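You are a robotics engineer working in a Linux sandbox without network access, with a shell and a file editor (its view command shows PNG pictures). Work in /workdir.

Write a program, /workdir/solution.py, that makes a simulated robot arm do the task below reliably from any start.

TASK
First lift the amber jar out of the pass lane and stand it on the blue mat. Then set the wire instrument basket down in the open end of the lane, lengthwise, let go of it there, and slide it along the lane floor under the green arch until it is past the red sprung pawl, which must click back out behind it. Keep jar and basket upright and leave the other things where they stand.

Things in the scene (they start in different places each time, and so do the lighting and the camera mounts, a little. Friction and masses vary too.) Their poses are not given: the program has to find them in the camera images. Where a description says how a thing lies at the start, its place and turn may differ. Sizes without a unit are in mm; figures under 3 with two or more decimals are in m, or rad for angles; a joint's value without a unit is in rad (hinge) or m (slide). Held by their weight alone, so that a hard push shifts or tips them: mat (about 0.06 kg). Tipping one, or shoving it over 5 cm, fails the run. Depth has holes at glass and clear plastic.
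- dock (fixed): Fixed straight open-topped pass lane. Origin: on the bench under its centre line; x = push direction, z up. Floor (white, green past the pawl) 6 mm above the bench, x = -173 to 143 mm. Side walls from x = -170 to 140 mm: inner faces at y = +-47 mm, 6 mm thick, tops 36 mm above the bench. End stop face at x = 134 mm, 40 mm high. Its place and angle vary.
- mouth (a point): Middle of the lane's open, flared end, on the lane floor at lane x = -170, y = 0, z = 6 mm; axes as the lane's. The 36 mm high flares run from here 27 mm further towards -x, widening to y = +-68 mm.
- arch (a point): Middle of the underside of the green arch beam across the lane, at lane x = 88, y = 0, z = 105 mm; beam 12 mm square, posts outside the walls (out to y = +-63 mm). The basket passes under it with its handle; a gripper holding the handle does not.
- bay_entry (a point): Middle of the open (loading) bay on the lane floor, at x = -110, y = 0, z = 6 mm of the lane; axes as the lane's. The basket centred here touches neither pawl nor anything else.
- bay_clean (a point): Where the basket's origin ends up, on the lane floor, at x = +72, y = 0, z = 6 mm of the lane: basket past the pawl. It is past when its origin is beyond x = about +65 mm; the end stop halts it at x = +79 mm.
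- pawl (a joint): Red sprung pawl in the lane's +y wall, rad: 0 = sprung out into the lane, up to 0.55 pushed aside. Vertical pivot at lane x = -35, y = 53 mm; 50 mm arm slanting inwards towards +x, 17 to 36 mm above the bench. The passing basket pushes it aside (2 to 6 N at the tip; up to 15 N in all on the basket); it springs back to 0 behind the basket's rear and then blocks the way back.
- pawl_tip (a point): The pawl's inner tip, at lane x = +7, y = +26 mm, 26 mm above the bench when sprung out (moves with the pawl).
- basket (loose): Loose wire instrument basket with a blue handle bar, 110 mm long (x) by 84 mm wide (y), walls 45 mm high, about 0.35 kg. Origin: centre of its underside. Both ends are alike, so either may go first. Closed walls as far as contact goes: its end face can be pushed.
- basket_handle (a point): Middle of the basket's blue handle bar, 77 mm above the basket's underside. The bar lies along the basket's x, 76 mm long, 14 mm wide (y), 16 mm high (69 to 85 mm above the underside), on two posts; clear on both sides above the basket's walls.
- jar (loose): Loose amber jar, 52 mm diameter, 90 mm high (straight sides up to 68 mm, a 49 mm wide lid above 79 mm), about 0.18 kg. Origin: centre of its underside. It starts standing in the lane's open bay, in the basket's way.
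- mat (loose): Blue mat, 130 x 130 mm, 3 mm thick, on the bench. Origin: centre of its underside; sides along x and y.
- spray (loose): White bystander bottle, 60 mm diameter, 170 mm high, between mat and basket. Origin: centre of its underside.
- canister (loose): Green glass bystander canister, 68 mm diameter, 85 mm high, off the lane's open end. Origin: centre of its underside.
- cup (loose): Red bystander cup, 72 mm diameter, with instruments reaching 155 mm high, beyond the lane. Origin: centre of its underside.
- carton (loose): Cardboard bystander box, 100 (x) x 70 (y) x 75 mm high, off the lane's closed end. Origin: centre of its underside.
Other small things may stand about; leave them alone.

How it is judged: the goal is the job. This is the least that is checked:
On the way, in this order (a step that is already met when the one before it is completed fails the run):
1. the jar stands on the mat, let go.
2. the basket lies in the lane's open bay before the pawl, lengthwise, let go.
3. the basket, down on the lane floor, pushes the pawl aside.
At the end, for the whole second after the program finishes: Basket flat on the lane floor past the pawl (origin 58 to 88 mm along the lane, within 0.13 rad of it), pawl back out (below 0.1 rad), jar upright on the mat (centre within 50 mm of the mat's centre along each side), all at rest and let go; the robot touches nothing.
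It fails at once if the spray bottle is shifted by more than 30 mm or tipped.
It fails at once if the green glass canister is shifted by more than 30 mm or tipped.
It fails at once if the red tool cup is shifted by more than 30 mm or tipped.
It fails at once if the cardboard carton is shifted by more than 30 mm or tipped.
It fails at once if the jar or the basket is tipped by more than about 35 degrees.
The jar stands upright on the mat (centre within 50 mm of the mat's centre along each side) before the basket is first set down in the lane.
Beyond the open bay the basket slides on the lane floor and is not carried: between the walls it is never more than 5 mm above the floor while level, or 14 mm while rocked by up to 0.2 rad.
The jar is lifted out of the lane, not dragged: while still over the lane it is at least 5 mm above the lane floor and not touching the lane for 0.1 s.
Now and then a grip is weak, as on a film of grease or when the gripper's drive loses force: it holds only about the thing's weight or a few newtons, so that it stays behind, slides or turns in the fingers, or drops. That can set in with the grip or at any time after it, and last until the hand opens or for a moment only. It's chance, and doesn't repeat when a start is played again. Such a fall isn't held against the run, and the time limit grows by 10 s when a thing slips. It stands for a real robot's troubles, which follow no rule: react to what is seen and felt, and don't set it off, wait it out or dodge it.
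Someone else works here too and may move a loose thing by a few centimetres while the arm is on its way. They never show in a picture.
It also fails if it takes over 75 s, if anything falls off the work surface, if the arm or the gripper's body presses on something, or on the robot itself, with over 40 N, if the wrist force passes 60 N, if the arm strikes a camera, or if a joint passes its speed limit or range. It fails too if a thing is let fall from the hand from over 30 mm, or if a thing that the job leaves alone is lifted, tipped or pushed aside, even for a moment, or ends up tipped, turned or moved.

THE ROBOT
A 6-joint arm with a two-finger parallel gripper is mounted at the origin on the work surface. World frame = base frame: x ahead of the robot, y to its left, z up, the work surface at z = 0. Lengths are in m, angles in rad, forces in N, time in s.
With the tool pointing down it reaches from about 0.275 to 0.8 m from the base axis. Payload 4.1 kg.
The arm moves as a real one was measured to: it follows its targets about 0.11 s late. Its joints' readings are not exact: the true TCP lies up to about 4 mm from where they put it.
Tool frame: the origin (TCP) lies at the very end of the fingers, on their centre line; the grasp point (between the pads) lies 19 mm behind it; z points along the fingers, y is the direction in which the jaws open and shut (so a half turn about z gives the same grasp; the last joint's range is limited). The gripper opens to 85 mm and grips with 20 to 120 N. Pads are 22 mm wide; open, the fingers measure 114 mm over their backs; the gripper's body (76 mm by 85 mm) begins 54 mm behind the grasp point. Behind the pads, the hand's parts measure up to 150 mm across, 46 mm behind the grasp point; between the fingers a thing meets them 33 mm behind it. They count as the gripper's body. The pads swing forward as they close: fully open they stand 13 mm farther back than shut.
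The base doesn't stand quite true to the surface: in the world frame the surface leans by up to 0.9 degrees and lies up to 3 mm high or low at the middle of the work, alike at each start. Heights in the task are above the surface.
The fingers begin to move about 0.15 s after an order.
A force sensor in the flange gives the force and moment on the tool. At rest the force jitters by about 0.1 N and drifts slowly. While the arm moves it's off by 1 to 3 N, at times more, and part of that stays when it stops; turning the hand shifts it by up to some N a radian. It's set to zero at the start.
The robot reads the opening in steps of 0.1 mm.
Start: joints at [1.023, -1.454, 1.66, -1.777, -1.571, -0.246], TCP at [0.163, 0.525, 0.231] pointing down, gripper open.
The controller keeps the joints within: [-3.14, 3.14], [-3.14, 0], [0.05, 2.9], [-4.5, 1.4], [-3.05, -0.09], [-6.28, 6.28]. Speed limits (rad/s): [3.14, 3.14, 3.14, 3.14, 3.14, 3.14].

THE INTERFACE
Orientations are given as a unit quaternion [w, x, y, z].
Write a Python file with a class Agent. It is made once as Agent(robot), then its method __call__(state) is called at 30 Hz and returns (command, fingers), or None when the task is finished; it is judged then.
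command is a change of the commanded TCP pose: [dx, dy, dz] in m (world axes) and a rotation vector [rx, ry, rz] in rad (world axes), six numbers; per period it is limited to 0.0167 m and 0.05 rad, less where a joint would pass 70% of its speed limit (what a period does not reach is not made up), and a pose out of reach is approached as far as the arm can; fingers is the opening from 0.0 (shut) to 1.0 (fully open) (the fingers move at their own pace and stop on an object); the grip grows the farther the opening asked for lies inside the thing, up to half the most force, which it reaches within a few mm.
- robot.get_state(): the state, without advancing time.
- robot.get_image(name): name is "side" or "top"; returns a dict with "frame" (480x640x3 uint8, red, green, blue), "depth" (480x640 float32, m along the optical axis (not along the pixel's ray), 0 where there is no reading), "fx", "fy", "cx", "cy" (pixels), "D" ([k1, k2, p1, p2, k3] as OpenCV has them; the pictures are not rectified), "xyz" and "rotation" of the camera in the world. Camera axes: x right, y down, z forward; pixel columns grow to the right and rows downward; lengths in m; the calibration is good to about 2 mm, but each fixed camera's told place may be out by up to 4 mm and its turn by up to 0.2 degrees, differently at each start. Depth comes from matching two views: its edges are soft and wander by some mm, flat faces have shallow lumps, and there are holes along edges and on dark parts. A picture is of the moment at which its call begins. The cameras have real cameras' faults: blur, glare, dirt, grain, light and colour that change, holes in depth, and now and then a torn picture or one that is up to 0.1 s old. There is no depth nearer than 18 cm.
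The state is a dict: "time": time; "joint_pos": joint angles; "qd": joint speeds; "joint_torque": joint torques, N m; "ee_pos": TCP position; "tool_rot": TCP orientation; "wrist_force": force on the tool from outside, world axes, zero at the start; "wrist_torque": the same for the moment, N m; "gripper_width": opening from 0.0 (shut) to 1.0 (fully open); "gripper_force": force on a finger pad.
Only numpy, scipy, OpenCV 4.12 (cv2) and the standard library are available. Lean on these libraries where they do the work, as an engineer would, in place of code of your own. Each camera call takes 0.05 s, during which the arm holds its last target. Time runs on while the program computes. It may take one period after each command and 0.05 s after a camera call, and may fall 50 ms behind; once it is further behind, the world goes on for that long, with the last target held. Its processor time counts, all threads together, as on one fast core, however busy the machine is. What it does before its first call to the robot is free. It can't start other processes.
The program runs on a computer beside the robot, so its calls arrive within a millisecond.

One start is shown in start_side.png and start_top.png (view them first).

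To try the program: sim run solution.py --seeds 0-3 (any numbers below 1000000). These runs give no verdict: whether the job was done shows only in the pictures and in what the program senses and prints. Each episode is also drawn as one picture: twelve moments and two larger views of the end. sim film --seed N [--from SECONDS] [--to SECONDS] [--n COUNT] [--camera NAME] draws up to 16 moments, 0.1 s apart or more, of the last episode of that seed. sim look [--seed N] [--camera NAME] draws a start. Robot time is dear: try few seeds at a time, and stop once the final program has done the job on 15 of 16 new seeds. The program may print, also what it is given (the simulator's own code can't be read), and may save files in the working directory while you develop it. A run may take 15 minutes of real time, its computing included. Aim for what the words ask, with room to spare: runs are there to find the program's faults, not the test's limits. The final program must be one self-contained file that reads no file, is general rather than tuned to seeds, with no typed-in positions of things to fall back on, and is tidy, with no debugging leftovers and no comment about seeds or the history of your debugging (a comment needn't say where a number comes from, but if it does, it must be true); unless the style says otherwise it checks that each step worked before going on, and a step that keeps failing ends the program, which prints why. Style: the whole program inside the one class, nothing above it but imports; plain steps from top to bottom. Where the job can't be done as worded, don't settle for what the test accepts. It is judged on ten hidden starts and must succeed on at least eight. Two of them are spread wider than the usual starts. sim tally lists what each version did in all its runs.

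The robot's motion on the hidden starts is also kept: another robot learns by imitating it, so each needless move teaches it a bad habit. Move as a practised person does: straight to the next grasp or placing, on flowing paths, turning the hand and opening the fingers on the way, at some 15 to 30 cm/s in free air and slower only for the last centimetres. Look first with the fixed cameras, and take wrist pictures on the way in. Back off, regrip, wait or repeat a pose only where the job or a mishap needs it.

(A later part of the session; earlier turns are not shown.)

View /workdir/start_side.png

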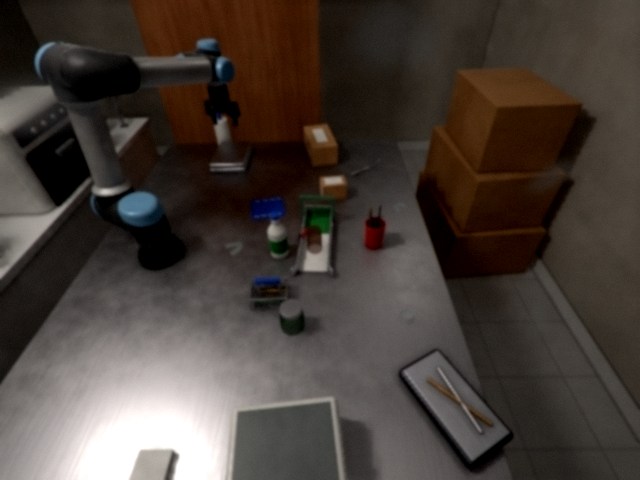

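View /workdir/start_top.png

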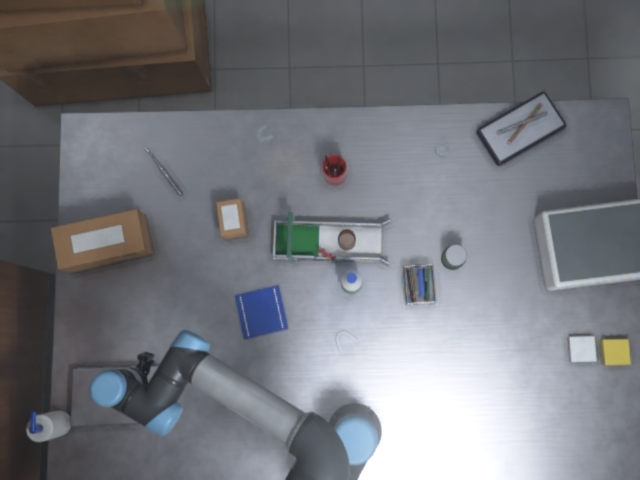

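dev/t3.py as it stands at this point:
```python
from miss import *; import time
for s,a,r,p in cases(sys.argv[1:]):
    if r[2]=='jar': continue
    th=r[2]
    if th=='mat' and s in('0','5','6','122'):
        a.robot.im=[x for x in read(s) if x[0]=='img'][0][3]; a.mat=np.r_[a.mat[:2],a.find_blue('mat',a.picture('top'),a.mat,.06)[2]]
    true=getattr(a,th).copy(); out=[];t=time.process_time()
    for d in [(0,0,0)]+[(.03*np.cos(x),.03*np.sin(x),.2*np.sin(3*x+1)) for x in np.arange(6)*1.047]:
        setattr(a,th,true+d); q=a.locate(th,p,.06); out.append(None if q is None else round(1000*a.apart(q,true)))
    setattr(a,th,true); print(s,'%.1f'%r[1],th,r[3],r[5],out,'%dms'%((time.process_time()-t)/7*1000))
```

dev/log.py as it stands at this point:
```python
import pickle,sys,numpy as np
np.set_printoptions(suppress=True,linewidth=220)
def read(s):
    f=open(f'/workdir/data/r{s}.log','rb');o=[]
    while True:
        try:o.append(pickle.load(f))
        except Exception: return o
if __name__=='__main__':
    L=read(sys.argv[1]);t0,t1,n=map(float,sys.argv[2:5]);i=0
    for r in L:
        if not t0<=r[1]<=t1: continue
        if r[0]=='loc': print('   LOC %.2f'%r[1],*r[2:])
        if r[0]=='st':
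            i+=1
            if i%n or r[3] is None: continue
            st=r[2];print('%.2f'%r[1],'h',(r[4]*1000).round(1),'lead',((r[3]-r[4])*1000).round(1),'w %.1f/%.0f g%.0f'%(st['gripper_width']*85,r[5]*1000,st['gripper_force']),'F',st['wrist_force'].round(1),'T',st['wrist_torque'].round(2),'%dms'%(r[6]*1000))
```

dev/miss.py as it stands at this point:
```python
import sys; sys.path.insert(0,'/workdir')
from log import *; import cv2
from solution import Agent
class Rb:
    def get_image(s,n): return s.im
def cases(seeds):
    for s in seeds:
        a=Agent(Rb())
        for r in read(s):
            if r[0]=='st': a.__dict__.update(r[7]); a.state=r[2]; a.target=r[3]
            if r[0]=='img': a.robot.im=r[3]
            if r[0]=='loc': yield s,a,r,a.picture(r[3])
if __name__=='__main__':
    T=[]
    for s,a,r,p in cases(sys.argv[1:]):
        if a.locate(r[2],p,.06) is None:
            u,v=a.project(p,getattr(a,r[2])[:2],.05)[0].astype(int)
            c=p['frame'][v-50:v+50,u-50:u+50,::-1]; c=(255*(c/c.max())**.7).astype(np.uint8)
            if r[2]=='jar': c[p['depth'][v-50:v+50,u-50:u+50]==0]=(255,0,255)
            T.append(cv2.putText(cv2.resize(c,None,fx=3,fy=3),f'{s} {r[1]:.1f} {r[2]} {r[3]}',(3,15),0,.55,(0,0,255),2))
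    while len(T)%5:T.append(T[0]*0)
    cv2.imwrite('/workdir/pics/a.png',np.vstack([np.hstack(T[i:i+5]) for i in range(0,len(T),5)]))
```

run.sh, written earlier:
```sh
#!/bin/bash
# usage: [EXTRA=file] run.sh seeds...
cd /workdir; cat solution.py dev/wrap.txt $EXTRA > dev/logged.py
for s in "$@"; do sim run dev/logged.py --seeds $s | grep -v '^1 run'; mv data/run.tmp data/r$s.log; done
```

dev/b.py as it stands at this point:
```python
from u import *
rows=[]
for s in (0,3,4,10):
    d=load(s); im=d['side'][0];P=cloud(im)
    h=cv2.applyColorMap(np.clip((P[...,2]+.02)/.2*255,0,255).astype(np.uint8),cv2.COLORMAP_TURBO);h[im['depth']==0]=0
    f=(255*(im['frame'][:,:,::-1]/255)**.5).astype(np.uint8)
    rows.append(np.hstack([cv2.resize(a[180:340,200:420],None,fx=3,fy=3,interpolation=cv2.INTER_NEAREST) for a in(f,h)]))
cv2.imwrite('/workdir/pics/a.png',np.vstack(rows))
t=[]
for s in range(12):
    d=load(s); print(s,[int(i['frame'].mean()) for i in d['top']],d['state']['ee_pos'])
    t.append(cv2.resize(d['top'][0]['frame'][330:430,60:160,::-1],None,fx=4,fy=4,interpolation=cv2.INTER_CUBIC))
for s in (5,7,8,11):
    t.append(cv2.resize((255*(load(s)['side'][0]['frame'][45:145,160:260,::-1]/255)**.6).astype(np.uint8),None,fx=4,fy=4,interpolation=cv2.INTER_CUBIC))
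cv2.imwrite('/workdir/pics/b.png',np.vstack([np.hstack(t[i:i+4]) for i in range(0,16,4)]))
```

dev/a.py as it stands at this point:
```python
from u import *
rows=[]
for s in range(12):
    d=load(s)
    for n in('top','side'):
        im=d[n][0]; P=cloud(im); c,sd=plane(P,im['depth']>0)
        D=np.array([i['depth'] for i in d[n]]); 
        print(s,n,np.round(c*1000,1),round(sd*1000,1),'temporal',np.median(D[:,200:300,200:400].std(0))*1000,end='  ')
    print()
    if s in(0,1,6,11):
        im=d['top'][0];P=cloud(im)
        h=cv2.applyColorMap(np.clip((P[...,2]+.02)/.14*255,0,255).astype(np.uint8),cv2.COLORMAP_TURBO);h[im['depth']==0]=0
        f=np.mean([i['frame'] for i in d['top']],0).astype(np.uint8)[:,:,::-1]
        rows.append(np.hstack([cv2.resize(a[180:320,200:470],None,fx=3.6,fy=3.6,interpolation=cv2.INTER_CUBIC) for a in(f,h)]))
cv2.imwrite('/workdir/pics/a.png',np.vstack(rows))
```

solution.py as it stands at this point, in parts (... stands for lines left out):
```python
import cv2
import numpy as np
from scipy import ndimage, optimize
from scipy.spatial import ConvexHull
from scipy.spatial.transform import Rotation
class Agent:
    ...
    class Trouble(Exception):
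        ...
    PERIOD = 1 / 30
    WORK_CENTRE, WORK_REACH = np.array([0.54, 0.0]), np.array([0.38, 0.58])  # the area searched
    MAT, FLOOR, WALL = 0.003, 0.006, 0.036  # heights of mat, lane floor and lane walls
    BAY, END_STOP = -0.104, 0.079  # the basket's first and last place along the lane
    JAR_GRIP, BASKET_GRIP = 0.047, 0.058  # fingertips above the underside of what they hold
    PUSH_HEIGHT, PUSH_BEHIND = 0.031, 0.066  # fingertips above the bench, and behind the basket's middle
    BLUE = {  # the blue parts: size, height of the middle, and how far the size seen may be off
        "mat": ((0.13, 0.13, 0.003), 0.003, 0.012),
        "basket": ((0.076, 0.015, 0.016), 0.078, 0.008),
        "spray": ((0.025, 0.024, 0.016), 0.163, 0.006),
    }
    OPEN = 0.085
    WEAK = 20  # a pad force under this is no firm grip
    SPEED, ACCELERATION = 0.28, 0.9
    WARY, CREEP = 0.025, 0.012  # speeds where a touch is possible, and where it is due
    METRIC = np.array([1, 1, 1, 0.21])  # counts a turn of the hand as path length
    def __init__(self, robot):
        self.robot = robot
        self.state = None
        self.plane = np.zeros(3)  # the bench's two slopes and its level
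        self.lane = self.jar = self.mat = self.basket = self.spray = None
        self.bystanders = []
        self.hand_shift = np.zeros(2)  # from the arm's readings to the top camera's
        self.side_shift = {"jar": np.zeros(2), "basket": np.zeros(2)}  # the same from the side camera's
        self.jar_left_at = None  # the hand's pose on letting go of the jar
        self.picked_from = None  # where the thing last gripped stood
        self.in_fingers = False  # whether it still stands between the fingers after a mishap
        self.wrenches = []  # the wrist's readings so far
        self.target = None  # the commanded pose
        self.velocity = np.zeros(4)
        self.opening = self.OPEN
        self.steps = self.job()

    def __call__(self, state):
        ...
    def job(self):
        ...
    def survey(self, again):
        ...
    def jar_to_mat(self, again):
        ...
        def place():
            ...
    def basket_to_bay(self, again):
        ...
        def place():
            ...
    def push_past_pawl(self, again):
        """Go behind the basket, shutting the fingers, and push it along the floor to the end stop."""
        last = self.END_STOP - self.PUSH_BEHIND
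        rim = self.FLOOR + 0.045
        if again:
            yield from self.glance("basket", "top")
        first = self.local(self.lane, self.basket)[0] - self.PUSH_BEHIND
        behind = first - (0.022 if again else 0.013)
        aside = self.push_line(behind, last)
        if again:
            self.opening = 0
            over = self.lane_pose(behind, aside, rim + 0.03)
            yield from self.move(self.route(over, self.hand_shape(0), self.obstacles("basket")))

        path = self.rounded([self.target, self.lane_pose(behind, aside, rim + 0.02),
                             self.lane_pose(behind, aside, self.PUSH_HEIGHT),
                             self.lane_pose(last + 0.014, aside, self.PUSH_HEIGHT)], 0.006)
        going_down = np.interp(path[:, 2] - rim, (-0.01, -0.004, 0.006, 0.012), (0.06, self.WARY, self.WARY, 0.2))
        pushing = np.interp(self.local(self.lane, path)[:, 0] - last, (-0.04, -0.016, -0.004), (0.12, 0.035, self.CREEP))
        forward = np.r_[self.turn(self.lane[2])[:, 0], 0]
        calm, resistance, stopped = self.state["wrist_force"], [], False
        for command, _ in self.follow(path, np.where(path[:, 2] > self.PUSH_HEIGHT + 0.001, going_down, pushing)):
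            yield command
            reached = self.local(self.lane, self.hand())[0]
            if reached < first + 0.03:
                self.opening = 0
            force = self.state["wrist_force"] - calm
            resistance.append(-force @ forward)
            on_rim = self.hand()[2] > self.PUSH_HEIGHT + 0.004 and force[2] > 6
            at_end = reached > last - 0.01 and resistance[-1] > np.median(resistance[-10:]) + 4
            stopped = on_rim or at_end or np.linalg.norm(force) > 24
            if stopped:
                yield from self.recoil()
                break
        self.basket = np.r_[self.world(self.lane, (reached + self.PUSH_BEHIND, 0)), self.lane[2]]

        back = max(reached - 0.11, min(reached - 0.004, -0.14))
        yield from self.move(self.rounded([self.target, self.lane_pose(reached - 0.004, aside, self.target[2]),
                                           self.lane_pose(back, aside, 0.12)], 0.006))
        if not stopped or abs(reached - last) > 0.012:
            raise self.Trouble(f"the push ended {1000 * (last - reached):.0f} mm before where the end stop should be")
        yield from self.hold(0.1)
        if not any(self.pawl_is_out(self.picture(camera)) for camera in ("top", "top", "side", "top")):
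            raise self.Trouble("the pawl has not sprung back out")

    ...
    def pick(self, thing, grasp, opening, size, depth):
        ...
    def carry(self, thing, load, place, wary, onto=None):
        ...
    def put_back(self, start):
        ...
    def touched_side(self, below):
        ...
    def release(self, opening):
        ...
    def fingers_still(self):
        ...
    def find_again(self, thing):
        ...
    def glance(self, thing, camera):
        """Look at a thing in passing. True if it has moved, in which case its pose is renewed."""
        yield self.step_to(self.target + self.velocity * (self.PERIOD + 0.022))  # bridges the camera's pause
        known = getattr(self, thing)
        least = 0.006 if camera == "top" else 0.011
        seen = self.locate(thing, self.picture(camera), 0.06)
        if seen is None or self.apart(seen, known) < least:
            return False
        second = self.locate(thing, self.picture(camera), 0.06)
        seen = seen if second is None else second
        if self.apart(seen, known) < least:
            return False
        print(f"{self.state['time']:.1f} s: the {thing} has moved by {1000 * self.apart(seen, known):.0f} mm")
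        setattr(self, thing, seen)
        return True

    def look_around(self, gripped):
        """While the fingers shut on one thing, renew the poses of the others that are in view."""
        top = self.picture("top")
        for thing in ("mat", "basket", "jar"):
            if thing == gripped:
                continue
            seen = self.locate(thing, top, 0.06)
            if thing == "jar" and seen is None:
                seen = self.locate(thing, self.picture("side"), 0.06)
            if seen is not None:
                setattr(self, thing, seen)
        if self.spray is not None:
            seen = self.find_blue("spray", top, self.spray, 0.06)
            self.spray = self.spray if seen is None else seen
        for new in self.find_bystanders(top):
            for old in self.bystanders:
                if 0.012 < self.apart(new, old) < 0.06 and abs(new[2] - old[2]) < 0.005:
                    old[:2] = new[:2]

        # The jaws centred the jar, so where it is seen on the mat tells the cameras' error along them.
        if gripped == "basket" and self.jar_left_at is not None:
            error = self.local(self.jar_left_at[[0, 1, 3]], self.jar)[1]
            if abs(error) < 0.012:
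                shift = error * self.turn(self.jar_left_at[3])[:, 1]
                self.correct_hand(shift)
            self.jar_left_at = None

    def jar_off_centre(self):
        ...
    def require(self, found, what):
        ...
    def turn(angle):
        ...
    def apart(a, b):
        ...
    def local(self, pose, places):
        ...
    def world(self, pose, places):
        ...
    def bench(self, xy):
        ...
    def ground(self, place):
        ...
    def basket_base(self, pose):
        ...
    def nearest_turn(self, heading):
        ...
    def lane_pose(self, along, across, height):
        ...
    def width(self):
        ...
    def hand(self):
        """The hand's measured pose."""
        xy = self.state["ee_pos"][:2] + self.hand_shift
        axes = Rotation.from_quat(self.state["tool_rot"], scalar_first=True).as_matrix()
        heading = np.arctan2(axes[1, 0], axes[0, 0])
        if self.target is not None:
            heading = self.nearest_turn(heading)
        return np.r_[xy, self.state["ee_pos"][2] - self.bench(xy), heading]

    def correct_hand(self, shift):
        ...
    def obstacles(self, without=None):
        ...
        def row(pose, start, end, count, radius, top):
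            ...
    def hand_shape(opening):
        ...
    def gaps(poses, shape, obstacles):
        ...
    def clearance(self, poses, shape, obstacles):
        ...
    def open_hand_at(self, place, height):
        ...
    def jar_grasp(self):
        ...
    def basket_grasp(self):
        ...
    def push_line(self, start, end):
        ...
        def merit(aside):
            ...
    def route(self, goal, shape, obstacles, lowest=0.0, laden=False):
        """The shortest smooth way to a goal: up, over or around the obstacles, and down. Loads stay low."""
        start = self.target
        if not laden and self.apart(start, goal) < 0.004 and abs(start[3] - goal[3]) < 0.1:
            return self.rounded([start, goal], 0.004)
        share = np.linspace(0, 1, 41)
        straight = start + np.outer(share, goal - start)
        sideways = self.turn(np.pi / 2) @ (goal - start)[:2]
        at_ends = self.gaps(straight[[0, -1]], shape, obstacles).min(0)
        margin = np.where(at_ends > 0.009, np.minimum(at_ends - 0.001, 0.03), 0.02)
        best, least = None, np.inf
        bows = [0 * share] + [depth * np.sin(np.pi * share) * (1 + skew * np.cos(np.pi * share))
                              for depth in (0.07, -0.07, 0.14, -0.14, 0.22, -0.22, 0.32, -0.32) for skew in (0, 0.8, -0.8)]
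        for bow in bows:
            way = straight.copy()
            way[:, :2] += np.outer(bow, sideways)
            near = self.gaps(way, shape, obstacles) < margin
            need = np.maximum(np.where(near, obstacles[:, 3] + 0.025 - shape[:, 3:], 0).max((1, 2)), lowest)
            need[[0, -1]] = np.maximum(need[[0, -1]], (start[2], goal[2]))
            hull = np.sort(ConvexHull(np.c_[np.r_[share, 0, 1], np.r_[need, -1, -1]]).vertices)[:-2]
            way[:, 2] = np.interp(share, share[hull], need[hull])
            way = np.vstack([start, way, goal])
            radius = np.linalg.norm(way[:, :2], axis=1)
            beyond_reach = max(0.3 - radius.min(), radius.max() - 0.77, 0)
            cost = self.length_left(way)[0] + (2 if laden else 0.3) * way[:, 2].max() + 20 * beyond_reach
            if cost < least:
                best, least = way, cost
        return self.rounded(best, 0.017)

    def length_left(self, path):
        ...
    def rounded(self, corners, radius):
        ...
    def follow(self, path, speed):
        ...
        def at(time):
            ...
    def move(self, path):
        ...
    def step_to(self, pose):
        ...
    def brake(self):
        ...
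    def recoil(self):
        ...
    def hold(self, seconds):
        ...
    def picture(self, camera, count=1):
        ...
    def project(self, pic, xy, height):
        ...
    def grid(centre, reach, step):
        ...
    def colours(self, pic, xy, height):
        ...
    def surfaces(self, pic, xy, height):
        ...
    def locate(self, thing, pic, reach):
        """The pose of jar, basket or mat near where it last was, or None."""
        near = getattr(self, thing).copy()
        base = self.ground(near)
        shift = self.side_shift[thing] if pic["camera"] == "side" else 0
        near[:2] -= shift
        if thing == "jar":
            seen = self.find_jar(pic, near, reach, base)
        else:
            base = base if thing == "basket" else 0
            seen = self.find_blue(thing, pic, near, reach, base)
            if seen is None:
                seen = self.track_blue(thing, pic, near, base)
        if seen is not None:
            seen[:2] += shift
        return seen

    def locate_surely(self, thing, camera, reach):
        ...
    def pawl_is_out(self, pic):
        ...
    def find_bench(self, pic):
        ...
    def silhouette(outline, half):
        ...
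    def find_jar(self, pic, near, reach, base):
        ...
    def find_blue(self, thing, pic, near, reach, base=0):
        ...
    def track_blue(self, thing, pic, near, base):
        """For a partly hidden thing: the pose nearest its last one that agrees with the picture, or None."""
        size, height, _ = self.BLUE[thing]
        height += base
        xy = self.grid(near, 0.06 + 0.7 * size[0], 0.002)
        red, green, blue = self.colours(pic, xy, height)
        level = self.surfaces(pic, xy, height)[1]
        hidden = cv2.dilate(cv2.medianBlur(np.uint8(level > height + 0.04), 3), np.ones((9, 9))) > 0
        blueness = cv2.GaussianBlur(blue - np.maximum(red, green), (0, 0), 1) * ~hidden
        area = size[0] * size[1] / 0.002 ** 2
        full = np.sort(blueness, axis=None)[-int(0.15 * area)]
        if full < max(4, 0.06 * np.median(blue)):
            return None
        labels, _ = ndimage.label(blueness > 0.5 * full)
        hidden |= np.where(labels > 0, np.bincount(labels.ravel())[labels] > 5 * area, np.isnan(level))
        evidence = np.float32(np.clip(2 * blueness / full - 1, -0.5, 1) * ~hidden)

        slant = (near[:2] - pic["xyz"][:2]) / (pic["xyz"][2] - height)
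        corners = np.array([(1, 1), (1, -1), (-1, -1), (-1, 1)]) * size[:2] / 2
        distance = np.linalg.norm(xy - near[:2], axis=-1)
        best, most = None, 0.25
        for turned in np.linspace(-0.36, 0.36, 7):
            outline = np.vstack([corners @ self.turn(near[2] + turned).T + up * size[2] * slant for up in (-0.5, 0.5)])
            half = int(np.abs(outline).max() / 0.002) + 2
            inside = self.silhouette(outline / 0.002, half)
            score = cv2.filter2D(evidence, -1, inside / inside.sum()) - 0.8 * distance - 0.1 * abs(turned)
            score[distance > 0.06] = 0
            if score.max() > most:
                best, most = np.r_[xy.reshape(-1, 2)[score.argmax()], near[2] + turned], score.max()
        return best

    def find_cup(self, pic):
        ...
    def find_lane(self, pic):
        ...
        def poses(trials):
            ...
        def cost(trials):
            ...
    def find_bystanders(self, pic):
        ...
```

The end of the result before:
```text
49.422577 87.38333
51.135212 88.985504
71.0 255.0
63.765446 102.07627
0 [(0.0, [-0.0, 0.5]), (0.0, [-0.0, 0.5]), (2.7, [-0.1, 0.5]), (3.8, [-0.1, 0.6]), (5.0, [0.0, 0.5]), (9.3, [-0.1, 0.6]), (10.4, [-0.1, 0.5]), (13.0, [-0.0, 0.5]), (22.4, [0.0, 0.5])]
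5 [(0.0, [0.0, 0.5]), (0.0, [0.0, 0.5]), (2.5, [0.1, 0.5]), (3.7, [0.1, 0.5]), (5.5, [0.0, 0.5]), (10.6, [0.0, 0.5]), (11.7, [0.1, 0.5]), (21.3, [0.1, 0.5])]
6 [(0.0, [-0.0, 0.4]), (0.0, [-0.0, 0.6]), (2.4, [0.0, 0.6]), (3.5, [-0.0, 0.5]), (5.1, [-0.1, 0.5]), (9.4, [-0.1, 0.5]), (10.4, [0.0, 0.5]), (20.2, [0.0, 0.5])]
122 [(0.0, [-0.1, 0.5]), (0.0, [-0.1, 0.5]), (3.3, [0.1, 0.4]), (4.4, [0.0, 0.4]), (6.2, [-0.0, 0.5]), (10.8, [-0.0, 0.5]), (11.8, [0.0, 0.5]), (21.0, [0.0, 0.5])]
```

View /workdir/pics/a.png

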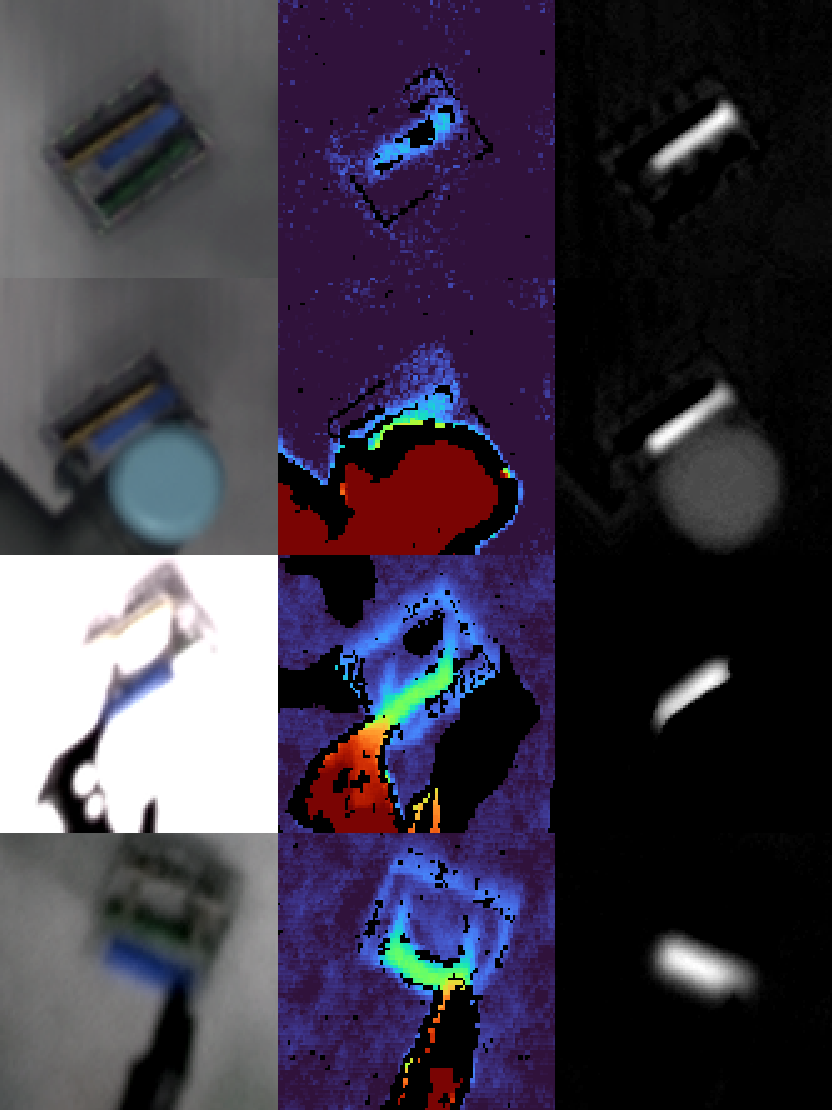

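```bash
cd /workdir; cat > dev/ed.py <<'E'
s=open('/workdir/solution.py').read()
def rep(a,b):
    global s
    assert s.count(a)==1,(s.count(a),a)
    s=s.replace(a,b)
def cut(a,b,new):
    global s
    i=s.index(a); j=s.index(b,i); s=s[:i]+new+s[j:]
def save(): open('/workdir/solution.py','w').write(s)
E
cd dev; python3 - <<'E'
from ed import *
cut("        level = self.surfaces(pic, xy, height)[1]\n","        corners = np.array([(1, 1)",'''        level = self.surfaces(pic, xy, height)[1]
        other_blue = level > 0.2  # the arm's caps, and below the spray bottle's
        if self.spray is not None:
            cap = self.project(pic, self.spray[:2], self.BLUE["spray"][1])[0]
            other_blue |= np.linalg.norm(self.project(pic, xy, height)[0] - cap, axis=-1) < 7.5
        blueness = cv2.GaussianBlur(blue - np.maximum(red, 1.5 * green - 0.5 * red), (0, 0), 1) * ~other_blue
        area = size[0] * size[1] / 0.002 ** 2
        full = np.sort(blueness, axis=None)[-int(0.15 * area)]
        if full < max(4, 0.06 * np.median(blue)):
            return None
        labels, _ = ndimage.label(blueness > 0.5 * full)
        other_blue |= (labels > 0) & (np.bincount(labels.ravel())[labels] > 5 * area)
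        covered = cv2.dilate(cv2.medianBlur(np.uint8(level > height + 0.035), 3), np.ones((5, 5))) > 0
        unknown = other_blue | ((labels == 0) & (covered | np.isnan(level)))
        evidence = np.float32(np.clip(2 * blueness / full - 1, -0.5, 1) * ~unknown)

        slant = (near[:2] - pic["xyz"][:2]) / (pic["xyz"][2] - height)
''')
rep("best, most = None, 0.25","best, most = None, 0.17")
rep('''            if seen is not None:
                setattr(self, thing, seen)
''','''            if seen is not None and (thing == "jar" or self.apart(seen, getattr(self, thing)) > 0.006):
                setattr(self, thing, seen)
''')
save()
E
OMP_NUM_THREADS=1 python3 t3.py 0 5 6 122 | grep -v ' [3-6]ms'
```

```text
0 3.8 mat top 0.258 [0, 2, 1, 2, 0, 1, 1] 35ms
0 3.8 basket top 0.28 [0, 0, 1, 1, 0, 1, 1] 2ms
0 5.0 mat top 0.198 [0, 0, 2, 2, 0, 1, 1] 33ms
0 9.3 basket top 0.107 [4, 4, 6, 6, 6, 6, 6] 19ms
5 10.6 basket top 0.105 [6, 6, 6, 11, 10, 6, 6] 17ms
5 11.0 basket side 0.019 [8, 8, 7, 9, 8, 7, 7] 15ms
6 5.1 mat top 0.188 [0, 0, 1, 1, 0, 1, 1] 29ms
6 9.4 basket top 0.078 [2, 4, 5, 2, 6, 2, 5] 23ms
6 9.7 basket side 0.012 [None, None, None, None, None, None, None] 22ms
122 4.4 basket top 0.213 [0, 0, 1, 0, 0, 0, 0] 2ms
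122 10.8 basket top 0.114 [None, None, None, None, None, None, None] 21ms
122 11.1 basket side 0.024 [2, 2, 1, 2, 2, 2, 1] 21ms
```

```bash
cd /workdir/dev; python3 - <<'E'
from ed import *
rep("np.clip(2 * blueness / full - 1, -0.5, 1)","np.clip(3 * blueness / full - 1.1, -0.5, 1)")
rep('''near[2] + turned], score.max()
        return best
''','''near[2] + turned], score.max()
        return near if best is not None and self.apart(best, near) < 0.01 else best
''')
save()
E
OMP_NUM_THREADS=1 python3 t3.py 0 5 6 122 | grep -v ' [2-6]ms'; cd ..; dev/run.sh 1 3 104 123 129 11 | grep -v drawn; for s in 1 3 104 123 129 11; do echo $s; python3 dev/log.py $s 0 99 9999; done
```

```text
0 3.8 mat top 0.258 [0, 0, 1, 1, 0, 1, 1] 39ms
0 5.0 mat top 0.198 [0, 0, 1, 1, 0, 2, 2] 38ms
0 9.3 basket top 0.107 [0, 4, 4, 4, 4, 4, 4] 22ms
0 12.1 basket side 0.002 [1, 2, 1, 1, 0, 1, 1] 7ms
5 10.6 basket top 0.105 [0, 6, 6, 6, 7, 6, 6] 20ms
5 11.0 basket side 0.019 [0, 6, 7, 7, 6, 7, 5] 21ms
6 5.1 mat top 0.188 [0, 0, 1, 1, 0, 2, 1] 37ms
6 9.4 basket top 0.078 [0, 3, 2, 1, 4, 1, 2] 22ms
6 9.7 basket side 0.012 [11, 4, 13, 6, 13, 11, 13] 23ms
122 10.8 basket top 0.114 [None, None, None, None, None, None, None] 21ms
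122 11.1 basket side 0.024 [0, 2, 1, 3, 2, 1, 1] 21ms
seed 1: ran (21.48 s, 0.17 s of it while the program computed)
  peaks (forces smoothed over 0.04 s; joint_speed as a share of its limit): {'wrist_N': 9.73, 'joint_speed': 0.26}
  printed:
    shift [-2.7  4.5]
    touch jar early -0.0 t 7.4
    shift [-0.2 -0. ]
    touch basket early 0.9 t 15.4
    Done: the jar is on the mat, the basket is past the pawl and the pawl is back out.
seed 3: ran (22.52 s, 0.11 s of it while the program computed)
  peaks (forces smoothed over 0.04 s; joint_speed as a share of its limit): {'wrist_N': 10.25, 'joint_speed': 0.28}; upsets: ['mat was moved 25 mm at 2.5 s']
  printed:
    shift [ 0.4 -2.3]
    touch jar early 0.4 t 7.6
    shift [-0.6 -0. ]
    touch basket early -1.1 t 15.7
    Done: the jar is on the mat, the basket is past the pawl and the pawl is back out.
seed 104: ran (22.42 s, 0.13 s of it while the program computed)
  peaks (forces smoothed over 0.04 s; joint_speed as a share of its limit): {'wrist_N': 10.35, 'joint_speed': 0.45}
  printed:
    shift [-0.2 -0.9]
    touch jar early 0.4 t 8.0
    shift [-8.   1.5]
    touch basket early 0.8 t 15.8
    Done: the jar is on the mat, the basket is past the pawl and the pawl is back out.
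seed 123: ran (22.51 s, 0.14 s of it while the program computed)
  peaks (forces smoothed over 0.04 s; joint_speed as a share of its limit): {'wrist_N': 13.28, 'joint_speed': 0.31}; upsets: ['mat was moved 18 mm at 5.3 s']
  printed:
    shift [1.2 3.5]
    6.0 s: the mat has moved by 10 mm
    touch jar early 0.6 t 7.7
    shift [ 1.4 -0.2]
    touch basket early 0.8 t 16.2
    Done: the jar is on the mat, the basket is past the pawl and the pawl is back out.
seed 129: ran (22.02 s, 0.17 s of it while the program computed)
  peaks (forces smoothed over 0.04 s; joint_speed as a share of its limit): {'wrist_N': 11.56, 'joint_speed': 0.26}
  printed:
    shift [-1.   0.9]
    touch jar early -0.3 t 7.2
    shift [-4.4 -0.8]
    touch basket early 0.9 t 15.5
    Done: the jar is on the mat, the basket is past the pawl and the pawl is back out.
seed 11: ran (22.2 s, 0.15 s of it while the program computed)
  peaks (forces smoothed over 0.04 s; joint_speed as a share of its limit): {'wrist_N': 11.87, 'joint_speed': 0.26}
  printed:
    shift [-4.5 -1.4]
    touch jar early 0.2 t 7.0
    shift [-2.7  0.6]
    touch basket early 0.5 t 15.6
    Done: the jar is on the mat, the basket is past the pawl and the pawl is back out.
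1
   LOC 3.12 jar top [-0.3 -0.6] 0.105 0.164
   LOC 3.47 jar side [ 0.  -0.6] 0.021 0.128
   LOC 4.22 mat top [0. 0. 0.] 0.246 0.055
   LOC 4.22 basket top [ 0.4 -0.4  3.4] 0.388 0.055
   LOC 5.73 mat top [0. 0. 0.] 0.083 0.105
   LOC 9.92 basket top [ 0.5 -0.6  8.6] 0.111 0.136
   LOC 10.30 basket side [-0.  0.  0.] 0.021 0.113
   LOC 10.95 mat top [-2.   0.6 -7.3] 0.549 0.061
   LOC 10.95 jar top [-0.3  0.6] 0.549 0.061
3
   LOC 3.29 jar top [-0.3 -0.6] 0.116 0.141
   LOC 3.64 jar side [-0.3  0.3] 0.024 0.124
   LOC 4.39 mat top [-12.  22.   0.] 0.231 0.056
   LOC 4.39 basket top [-0.6  0.6 -6.1] 0.553 0.056
   LOC 5.91 mat top [0. 0. 0.] 0.084 0.105
   LOC 9.69 basket top [0. 0. 0.] 0.114 0.121
   LOC 10.07 basket side None 0.023 0.111
   LOC 10.72 mat top [-1.4 -0.1 -2.3] 0.429 0.061
   LOC 10.72 jar top [-0.6  0.9] 0.429 0.061
104
   LOC 2.98 jar top [-0.6 -2.4] 0.083 0.191
   LOC 3.33 jar side None 0.014 0.132
   LOC 4.08 mat top [ 0.6  0.6 13.6] 0.392 0.055
   LOC 4.08 basket top [ 0.7 -0.2 -4. ] 0.183 0.055
   LOC 6.33 mat top [0. 0. 0.] 0.068 0.141
   LOC 10.65 basket top [0. 0. 0.] 0.093 0.147
   LOC 11.03 basket side [ 0.6 -0.7  3.5] 0.017 0.115
   LOC 11.68 mat top [ 0.6 -0.8  5.5] 0.54 0.061
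   LOC 11.68 jar top [-8.4 -0.6] 0.54 0.061
123
   LOC 3.06 jar top [ 0.  -0.6] 0.119 0.146
   LOC 3.41 jar side [-0.9 -0.9] 0.027 0.127
   LOC 4.19 mat top [  0.1  -0.3 -14.8] 0.333 0.055
   LOC 4.19 basket top [-0.5 -0.3 -4.6] 0.465 0.055
   LOC 6.04 mat top [14. -8.  0.] 0.076 0.105
   LOC 6.04 mat top [  2. -10.   0.] 0.076 0.105
   LOC 10.28 basket top [0. 0. 0.] 0.106 0.146
   LOC 10.66 basket side [0. 0. 0.] 0.019 0.114
   LOC 11.31 mat top [15.4  4.2 -3.2] 0.591 0.061
   LOC 11.31 jar top [1.5 0.3] 0.591 0.061
129
   LOC 3.08 jar top [ 0.  -0.6] 0.119 0.141
   LOC 3.43 jar side [ 0.3 -0.9] 0.028 0.125
   LOC 4.22 mat top [0. 0. 0.] 0.182 0.055
   LOC 4.22 basket top [-0.   0.1 -1.3] 0.473 0.055
   LOC 5.50 mat top [0. 0. 0.] 0.085 0.105
   LOC 9.45 basket top [0. 0. 0.] 0.092 0.15
   LOC 9.83 basket side [0. 0. 0.] 0.018 0.116
   LOC 10.52 mat top [-1.   0.5 -1.4] 0.414 0.06
   LOC 10.52 jar top [-4.5 -0.3] 0.414 0.06
11
   LOC 2.90 jar top [0. 0.] 0.087 0.193
   LOC 3.25 jar side [0.  1.2] 0.016 0.135
   LOC 4.00 mat top None 0.196 0.056
   LOC 4.00 basket top [0.7 0.9 7.2] 0.483 0.056
   LOC 5.35 mat top None 0.08 0.105
   LOC 9.70 basket top [ 1.3  2.9 11. ] 0.113 0.142
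   LOC 10.08 basket side [0. 0. 0.] 0.022 0.115
   LOC 10.77 mat top [-0.7  1.1  0. ] 0.634 0.06
   LOC 10.77 jar top [-2.4  1.8] 0.634 0.06
```

```bash
cd /workdir/dev; cat > ends.py <<'E'
import sys,glob,cv2,numpy as np,os
T=[]
for s in sys.argv[1:]:
    f=max(glob.glob(f'/workdir/pics/film_*_{s}.png'),key=os.path.getmtime); im=cv2.imread(f)[675+150:675+350,140:460]
    T.append(cv2.putText(cv2.resize(im,None,fx=1.5,fy=1.5,interpolation=cv2.INTER_CUBIC),s,(5,20),0,.7,(0,0,255),2))
while len(T)%4:T.append(T[0]*0)
cv2.imwrite('/workdir/pics/b.png',np.vstack([np.hstack(T[i:i+4]) for i in range(0,len(T),4)]))
E
cat > cap.py <<'E'
from miss import *
for s in sys.argv[1:]:
    L=read(s);fin=[r for r in L if r[0]=='st'][-1][7]
    for _,a,r,p in cases([s]):
        if r[2]=='mat':
            ee=a.state['ee_pos'];xy=a.grid(ee,.06,.001);R,G,B=a.colours(p,xy,ee[2]+.31);bl=cv2.GaussianBlur((B-R)/(R+G+B+60),(0,0),1.5)
            m=np.uint8(bl>.45*np.median(bl[45:75,45:75]));n,l=cv2.connectedComponents(m);c=xy[l==l[60,60]].mean(0)-ee[:2]
            print(s,'cap',(c*1000).round(1),'shift',(fin['hand_shift']*1000).round(1),'diff lane',((c-fin['hand_shift'])@a.turn(a.lane[2])*1000).round(1),(l==l[60,60]).sum(),ee.round(2));break
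E
cat > paths.py <<'E'
from miss import *
T=[]
for s in sys.argv[1:]:
    L=read(s);S=[r for r in L if r[0]=='st'];a=Agent(Rb());a.__dict__.update(S[-1][7]);a.robot.im=[r for r in L if r[0]=='img'][0][3];p=a.picture('top')
    H=np.array([r[4] for r in S]);t=np.array([r[1] for r in S]);uv=(a.project(p,H[:,:2],.08)[0]-[150,130])*1.3
    f=p['frame'][130:380,150:510,::-1];im=cv2.resize((255*(f/f.max())**.7).astype(np.uint8),None,fx=1.3,fy=1.3)
    for q,r in zip(uv,S): cv2.circle(im,tuple(q.astype(int).tolist()),1,(0,0,255) if r[2]['gripper_force']>20 else (0,160,255),-1)
    g=np.full((130,im.shape[1],3),255,np.uint8);P=np.array([r[2]['ee_pos'] for r in S]);v=np.r_[0,np.linalg.norm(np.diff(P,axis=0),axis=1)/np.diff(t)]
    for y,c in((H[:,2]*500,(255,0,0)),(v*330,(0,150,0))): cv2.polylines(g,[np.c_[t/t[-1]*460,128-y].astype(np.int32)],0,c,1,cv2.LINE_AA)
    T.append(cv2.putText(np.vstack([im,g]),s,(5,20),0,.7,(0,0,255),2))
while len(T)%4:T.append(T[0]*0)
cv2.imwrite('/workdir/pics/a.png',np.vstack([np.hstack(T[i:i+4]) for i in range(0,len(T),4)]))
E
S="0 5 6 122 1 3 104 123 129 11"; python3 ends.py $S; python3 cap.py $S; python3 paths.py $S
```

View /workdir/pics/b.png

View /workdir/pics/a.png

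```text
0 cap [-1.1  3.7] shift [2.  1.4] diff lane [1.5 3.6] 4835 [ 0.58 -0.05  0.06]
5 cap [-5.2  1.4] shift [-1.9 -1.6] diff lane [2.6 3.5] 4994 [ 0.54 -0.02  0.06]
6 cap [-5.8 -2.5] shift [-1.4 -3.6] diff lane [0.8 4.4] 5076 [0.56 0.03 0.06]
122 cap [-9.9  1.3] shift [-9.   0.8] diff lane [0.3 1. ] 4645 [ 0.59 -0.2   0.06]
1 cap [-7.7 11.4] shift [-2.9  4.4] diff lane [7.8 3.4] 5156 [ 0.63 -0.12  0.05]
3 cap [-1.3 -2. ] shift [-0.2 -2.3] diff lane [0.4 1.1] 4940 [ 0.67 -0.19  0.05]
104 cap [-7.8  3.4] shift [-8.2  0.6] diff lane [2.9 0.1] 4500 [ 0.52 -0.15  0.06]
123 cap [0.2 8.6] shift [2.6 3.3] diff lane [4.9 3.2] 4909 [ 0.65 -0.13  0.06]
129 cap [-7.7  4.1] shift [-5.4  0.2] diff lane [4.3 1.6] 4768 [ 0.64 -0.12  0.06]
11 cap [ 5.3 -7.2] shift [-7.2 -0.7] diff lane [ -3.4 -13.7] 10316 [ 0.49 -0.14  0.06]
```

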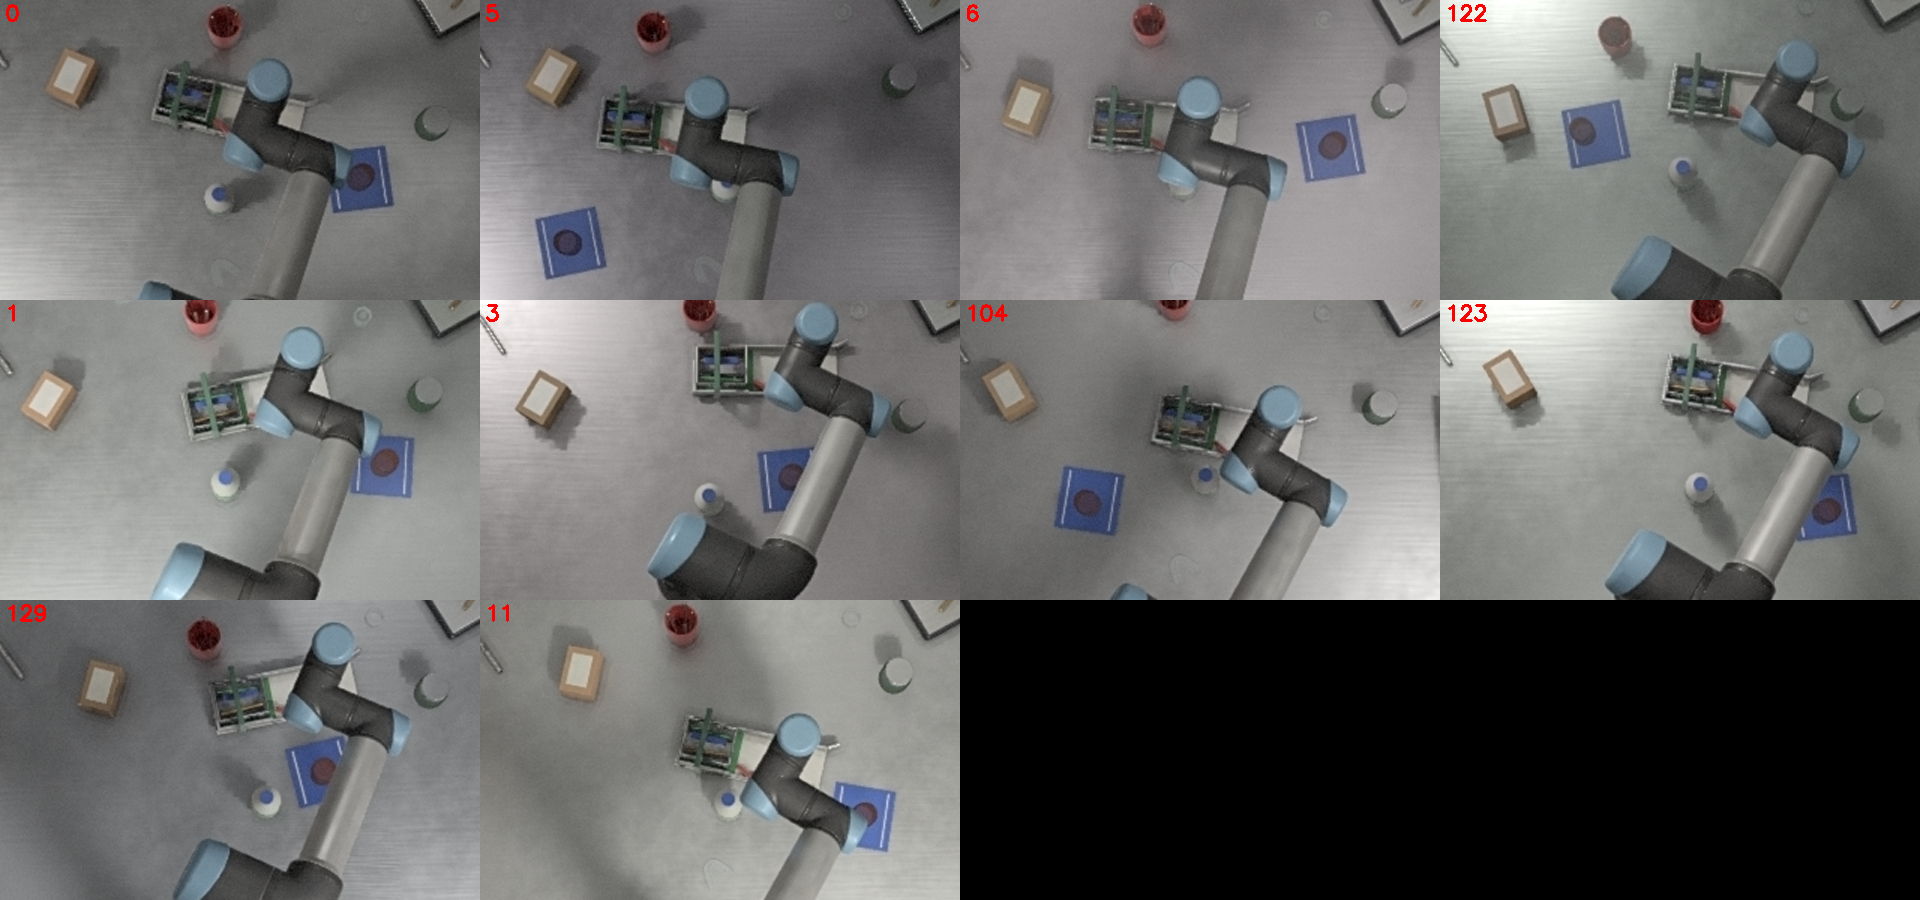

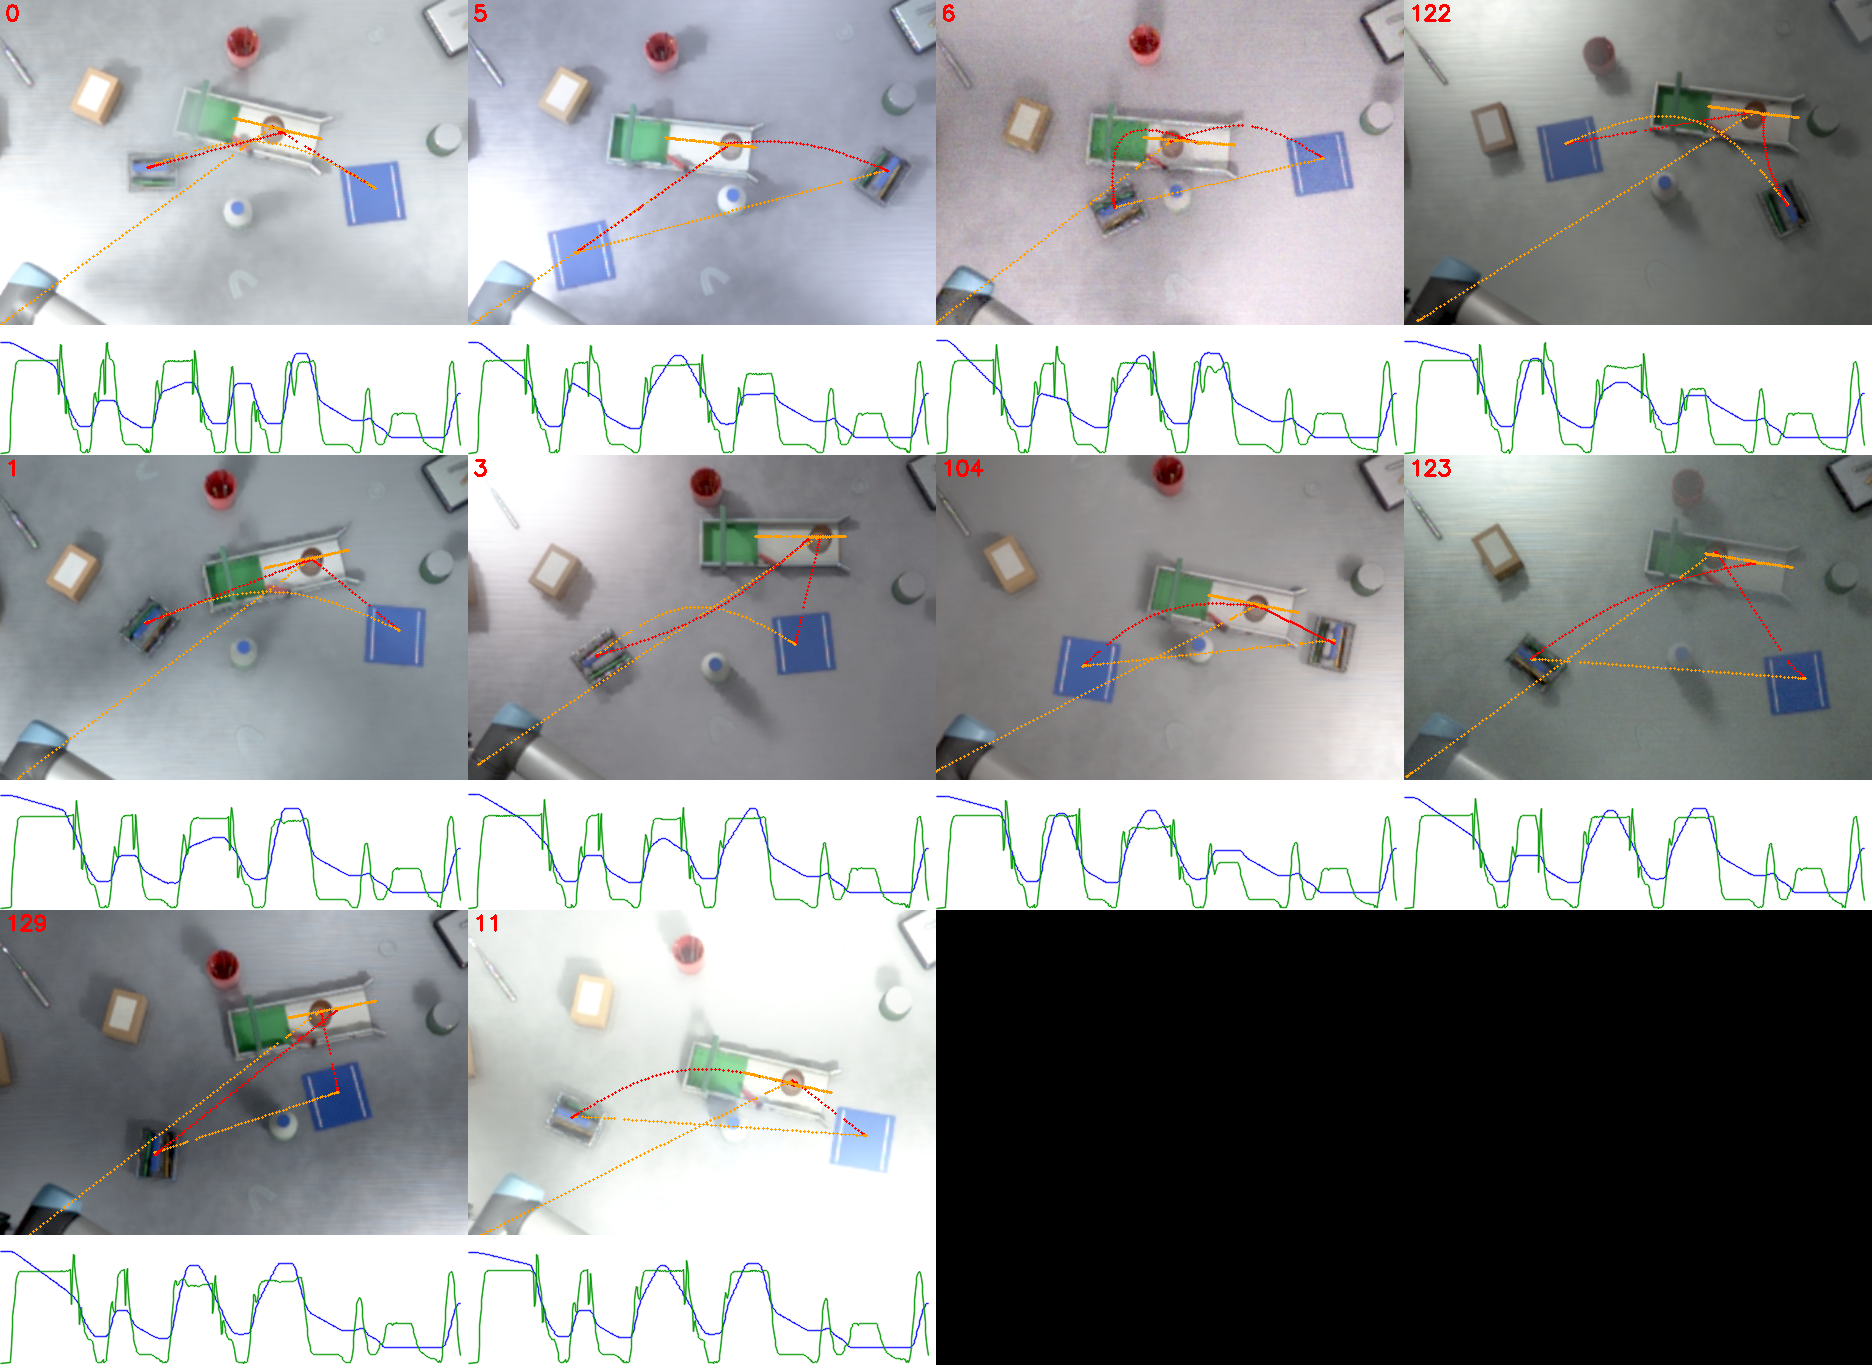

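```bash
cd /workdir/dev; python3 - <<'E'
from ed import *
rep('least = 0.006 if camera == "top" else 0.011','least = 0.014 if (thing, camera) == ("basket", "side") else 0.007')
rep("reached - 0.11, min(reached - 0.004, -0.14))","reached - 0.135, min(reached - 0.004, -0.15))")
rep("np.minimum(at_ends - 0.001, 0.03), 0.02)","np.minimum(at_ends - 0.001, 0.026), 0.02)")
save()
E
cat > inj.txt <<'E'

_L = Agent
class Agent(_L):
    done=set(); until=-1
    def pick(s,thing,*a,**k):
        if ('move',thing) not in s.done and thing in MOVE:
            s.done.add(('move',thing)); p=getattr(s,thing); ref=s.lane[2] if thing=='jar' else p[2]
            p[:2]+=s.turn(ref)@MOVE[thing]; s.blind=BLIND
        try: yield from super().pick(thing,*a,**k)
        finally: s.blind=False
        if thing=='basket' and 'cal' not in s.done:
            s.done.add('cal'); d=s.turn(s.lane[2])@CAL; s.correct_hand(d); s.basket[:2]+=d
    blind=False
    def locate(s,*a,**k): return None if s.blind and s.opening>0 else super().locate(*a,**k)
    def tamper(s,out):
        w=s.width(); thing='jar' if w>.03 else 'basket'
        if s.state['gripper_force']>30 and thing in DROP and ('drop',thing) not in s.done and DROP[thing](s):
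            s.done.add(('drop',thing)); s.until=s.state['time']+HOLD; s.w=w+EXTRA; print('inject drop',thing,round(s.state['time'],1))
        return (out[0],s.w/.085) if s.state['time']<s.until else out
MOVE={};CAL=(0,0);DROP={};BLIND=False;HOLD=.2;EXTRA=.003
E
cd ..
mk(){ (cat dev/inj.txt; echo "$1") > dev/x.txt; EXTRA=dev/x.txt dev/run.sh $2 | grep -v drawn; }
mk "MOVE={'jar':(-.028,.005),'basket':(.02,.02)};CAL=(0,.008)" 4
mk "MOVE={'jar':(.025,0),'basket':(-.02,.02)};CAL=(0,-.009)" 9
mk "DROP={'jar':lambda s:s.apart(s.hand(),s.picked_from)>.07,'basket':lambda s:s.apart(s.hand(),s.picked_from)>.04}" 108
mk "DROP={'jar':lambda s:s.hand()[2]>.055,'basket':lambda s:s.apart(s.hand(),s.lane_pose(s.BAY,0,0))<.075}" 111
```

```text
seed 4: ran (24.52 s, 0.12 s of it while the program computed)
  peaks (forces smoothed over 0.04 s; joint_speed as a share of its limit): {'wrist_N': 17.74, 'joint_speed': 0.41}
  printed:
    shift [-2.  -0.1]
    3.4 s: the jar has moved by 30 mm
    touch jar early -0.3 t 7.9
    10.1 s: the basket has moved by 30 mm
    10.5 s: the basket has moved by 24 mm
    shift [-3.   0.7]
    shift [-7.8  1.7]
    touch basket early 0.8 t 15.5
    17.3 s, push_past_pawl: the push ended 196 mm before where the end stop should be
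    17.4 s: the basket has moved by 12 mm
    Done: the jar is on the mat, the basket is past the pawl and the pawl is back out.
seed 9: ran (23.66 s, 0.14 s of it while the program computed)
  peaks (forces smoothed over 0.04 s; joint_speed as a share of its limit): {'wrist_N': 11.76, 'joint_speed': 0.28}; upsets: ['mat was moved 22 mm at 5.6 s']
  printed:
    shift [ 5.9 -0.9]
    2.8 s: the jar has moved by 26 mm
    5.9 s: the mat has moved by 22 mm
    touch jar early 1.4 t 7.7
    10.3 s: the basket has moved by 28 mm
    shift [-1.3 -0.2]
    shift [8.9 1. ]
    touch basket early 31.1 t 14.5
    14.5 s: the basket met the top of a wall; moving it over
    touch basket early 31.1 t 15.2
    15.2 s: the basket met the top of a wall; moving it over
    touch basket early 1.5 t 17.1
    Done: the jar is on the mat, the basket is past the pawl and the pawl is back out.
seed 108: ran (31.43 s, 0.13 s of it while the program computed)
  peaks (forces smoothed over 0.04 s; joint_speed as a share of its limit): {'wrist_N': 14.4, 'joint_speed': 0.26}; upsets: ['mat was moved 27 mm at 1.2 s']
  printed:
    shift [-4.3 -4.2]
    inject drop jar 5.0
    5.4 s: the jar has slid down in the fingers
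    5.5 s, jar_to_mat: the jar slipped out of the fingers
    touch jar early 0.1 t 12.1
    shift [-0.2  0. ]
    shift [0. 0.]
    inject drop basket 16.8
    17.2 s: the basket has slid down in the fingers
    17.2 s, basket_to_bay: the basket slipped out of the fingers
    touch basket early -0.6 t 24.7
    Done: the jar is on the mat, the basket is past the pawl and the pawl is back out.
seed 111: ran (31.15 s, 0.12 s of it while the program computed)
  peaks (forces smoothed over 0.04 s; joint_speed as a share of its limit): {'wrist_N': 40.33, 'joint_speed': 0.3}
  printed:
    shift [-3.1 -3.9]
    inject drop jar 4.3
    4.7 s: the jar has slid down in the fingers
    4.8 s, jar_to_mat: the jar slipped out of the fingers
    touch jar early -0.2 t 10.6
    shift [0.9 0. ]
    shift [0. 0.]
    inject drop basket 15.8
    touch basket early 38.4 t 16.4
    16.4 s: the basket met the top of a wall; moving it over
    touch basket early 37.4 t 16.9
    16.9 s: the basket met the top of a wall; moving it over
    touch basket early 36.7 t 17.4
    17.4 s: the basket met the top of a wall; moving it over
    touch basket early 35.7 t 17.9
    17.9 s: the basket met the top of a wall; moving it over
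    17.9 s, basket_to_bay: the basket does not go down between the walls
    touch basket early 0.2 t 24.1
    Done: the jar is on the mat, the basket is past the pawl and the pawl is back out.
```

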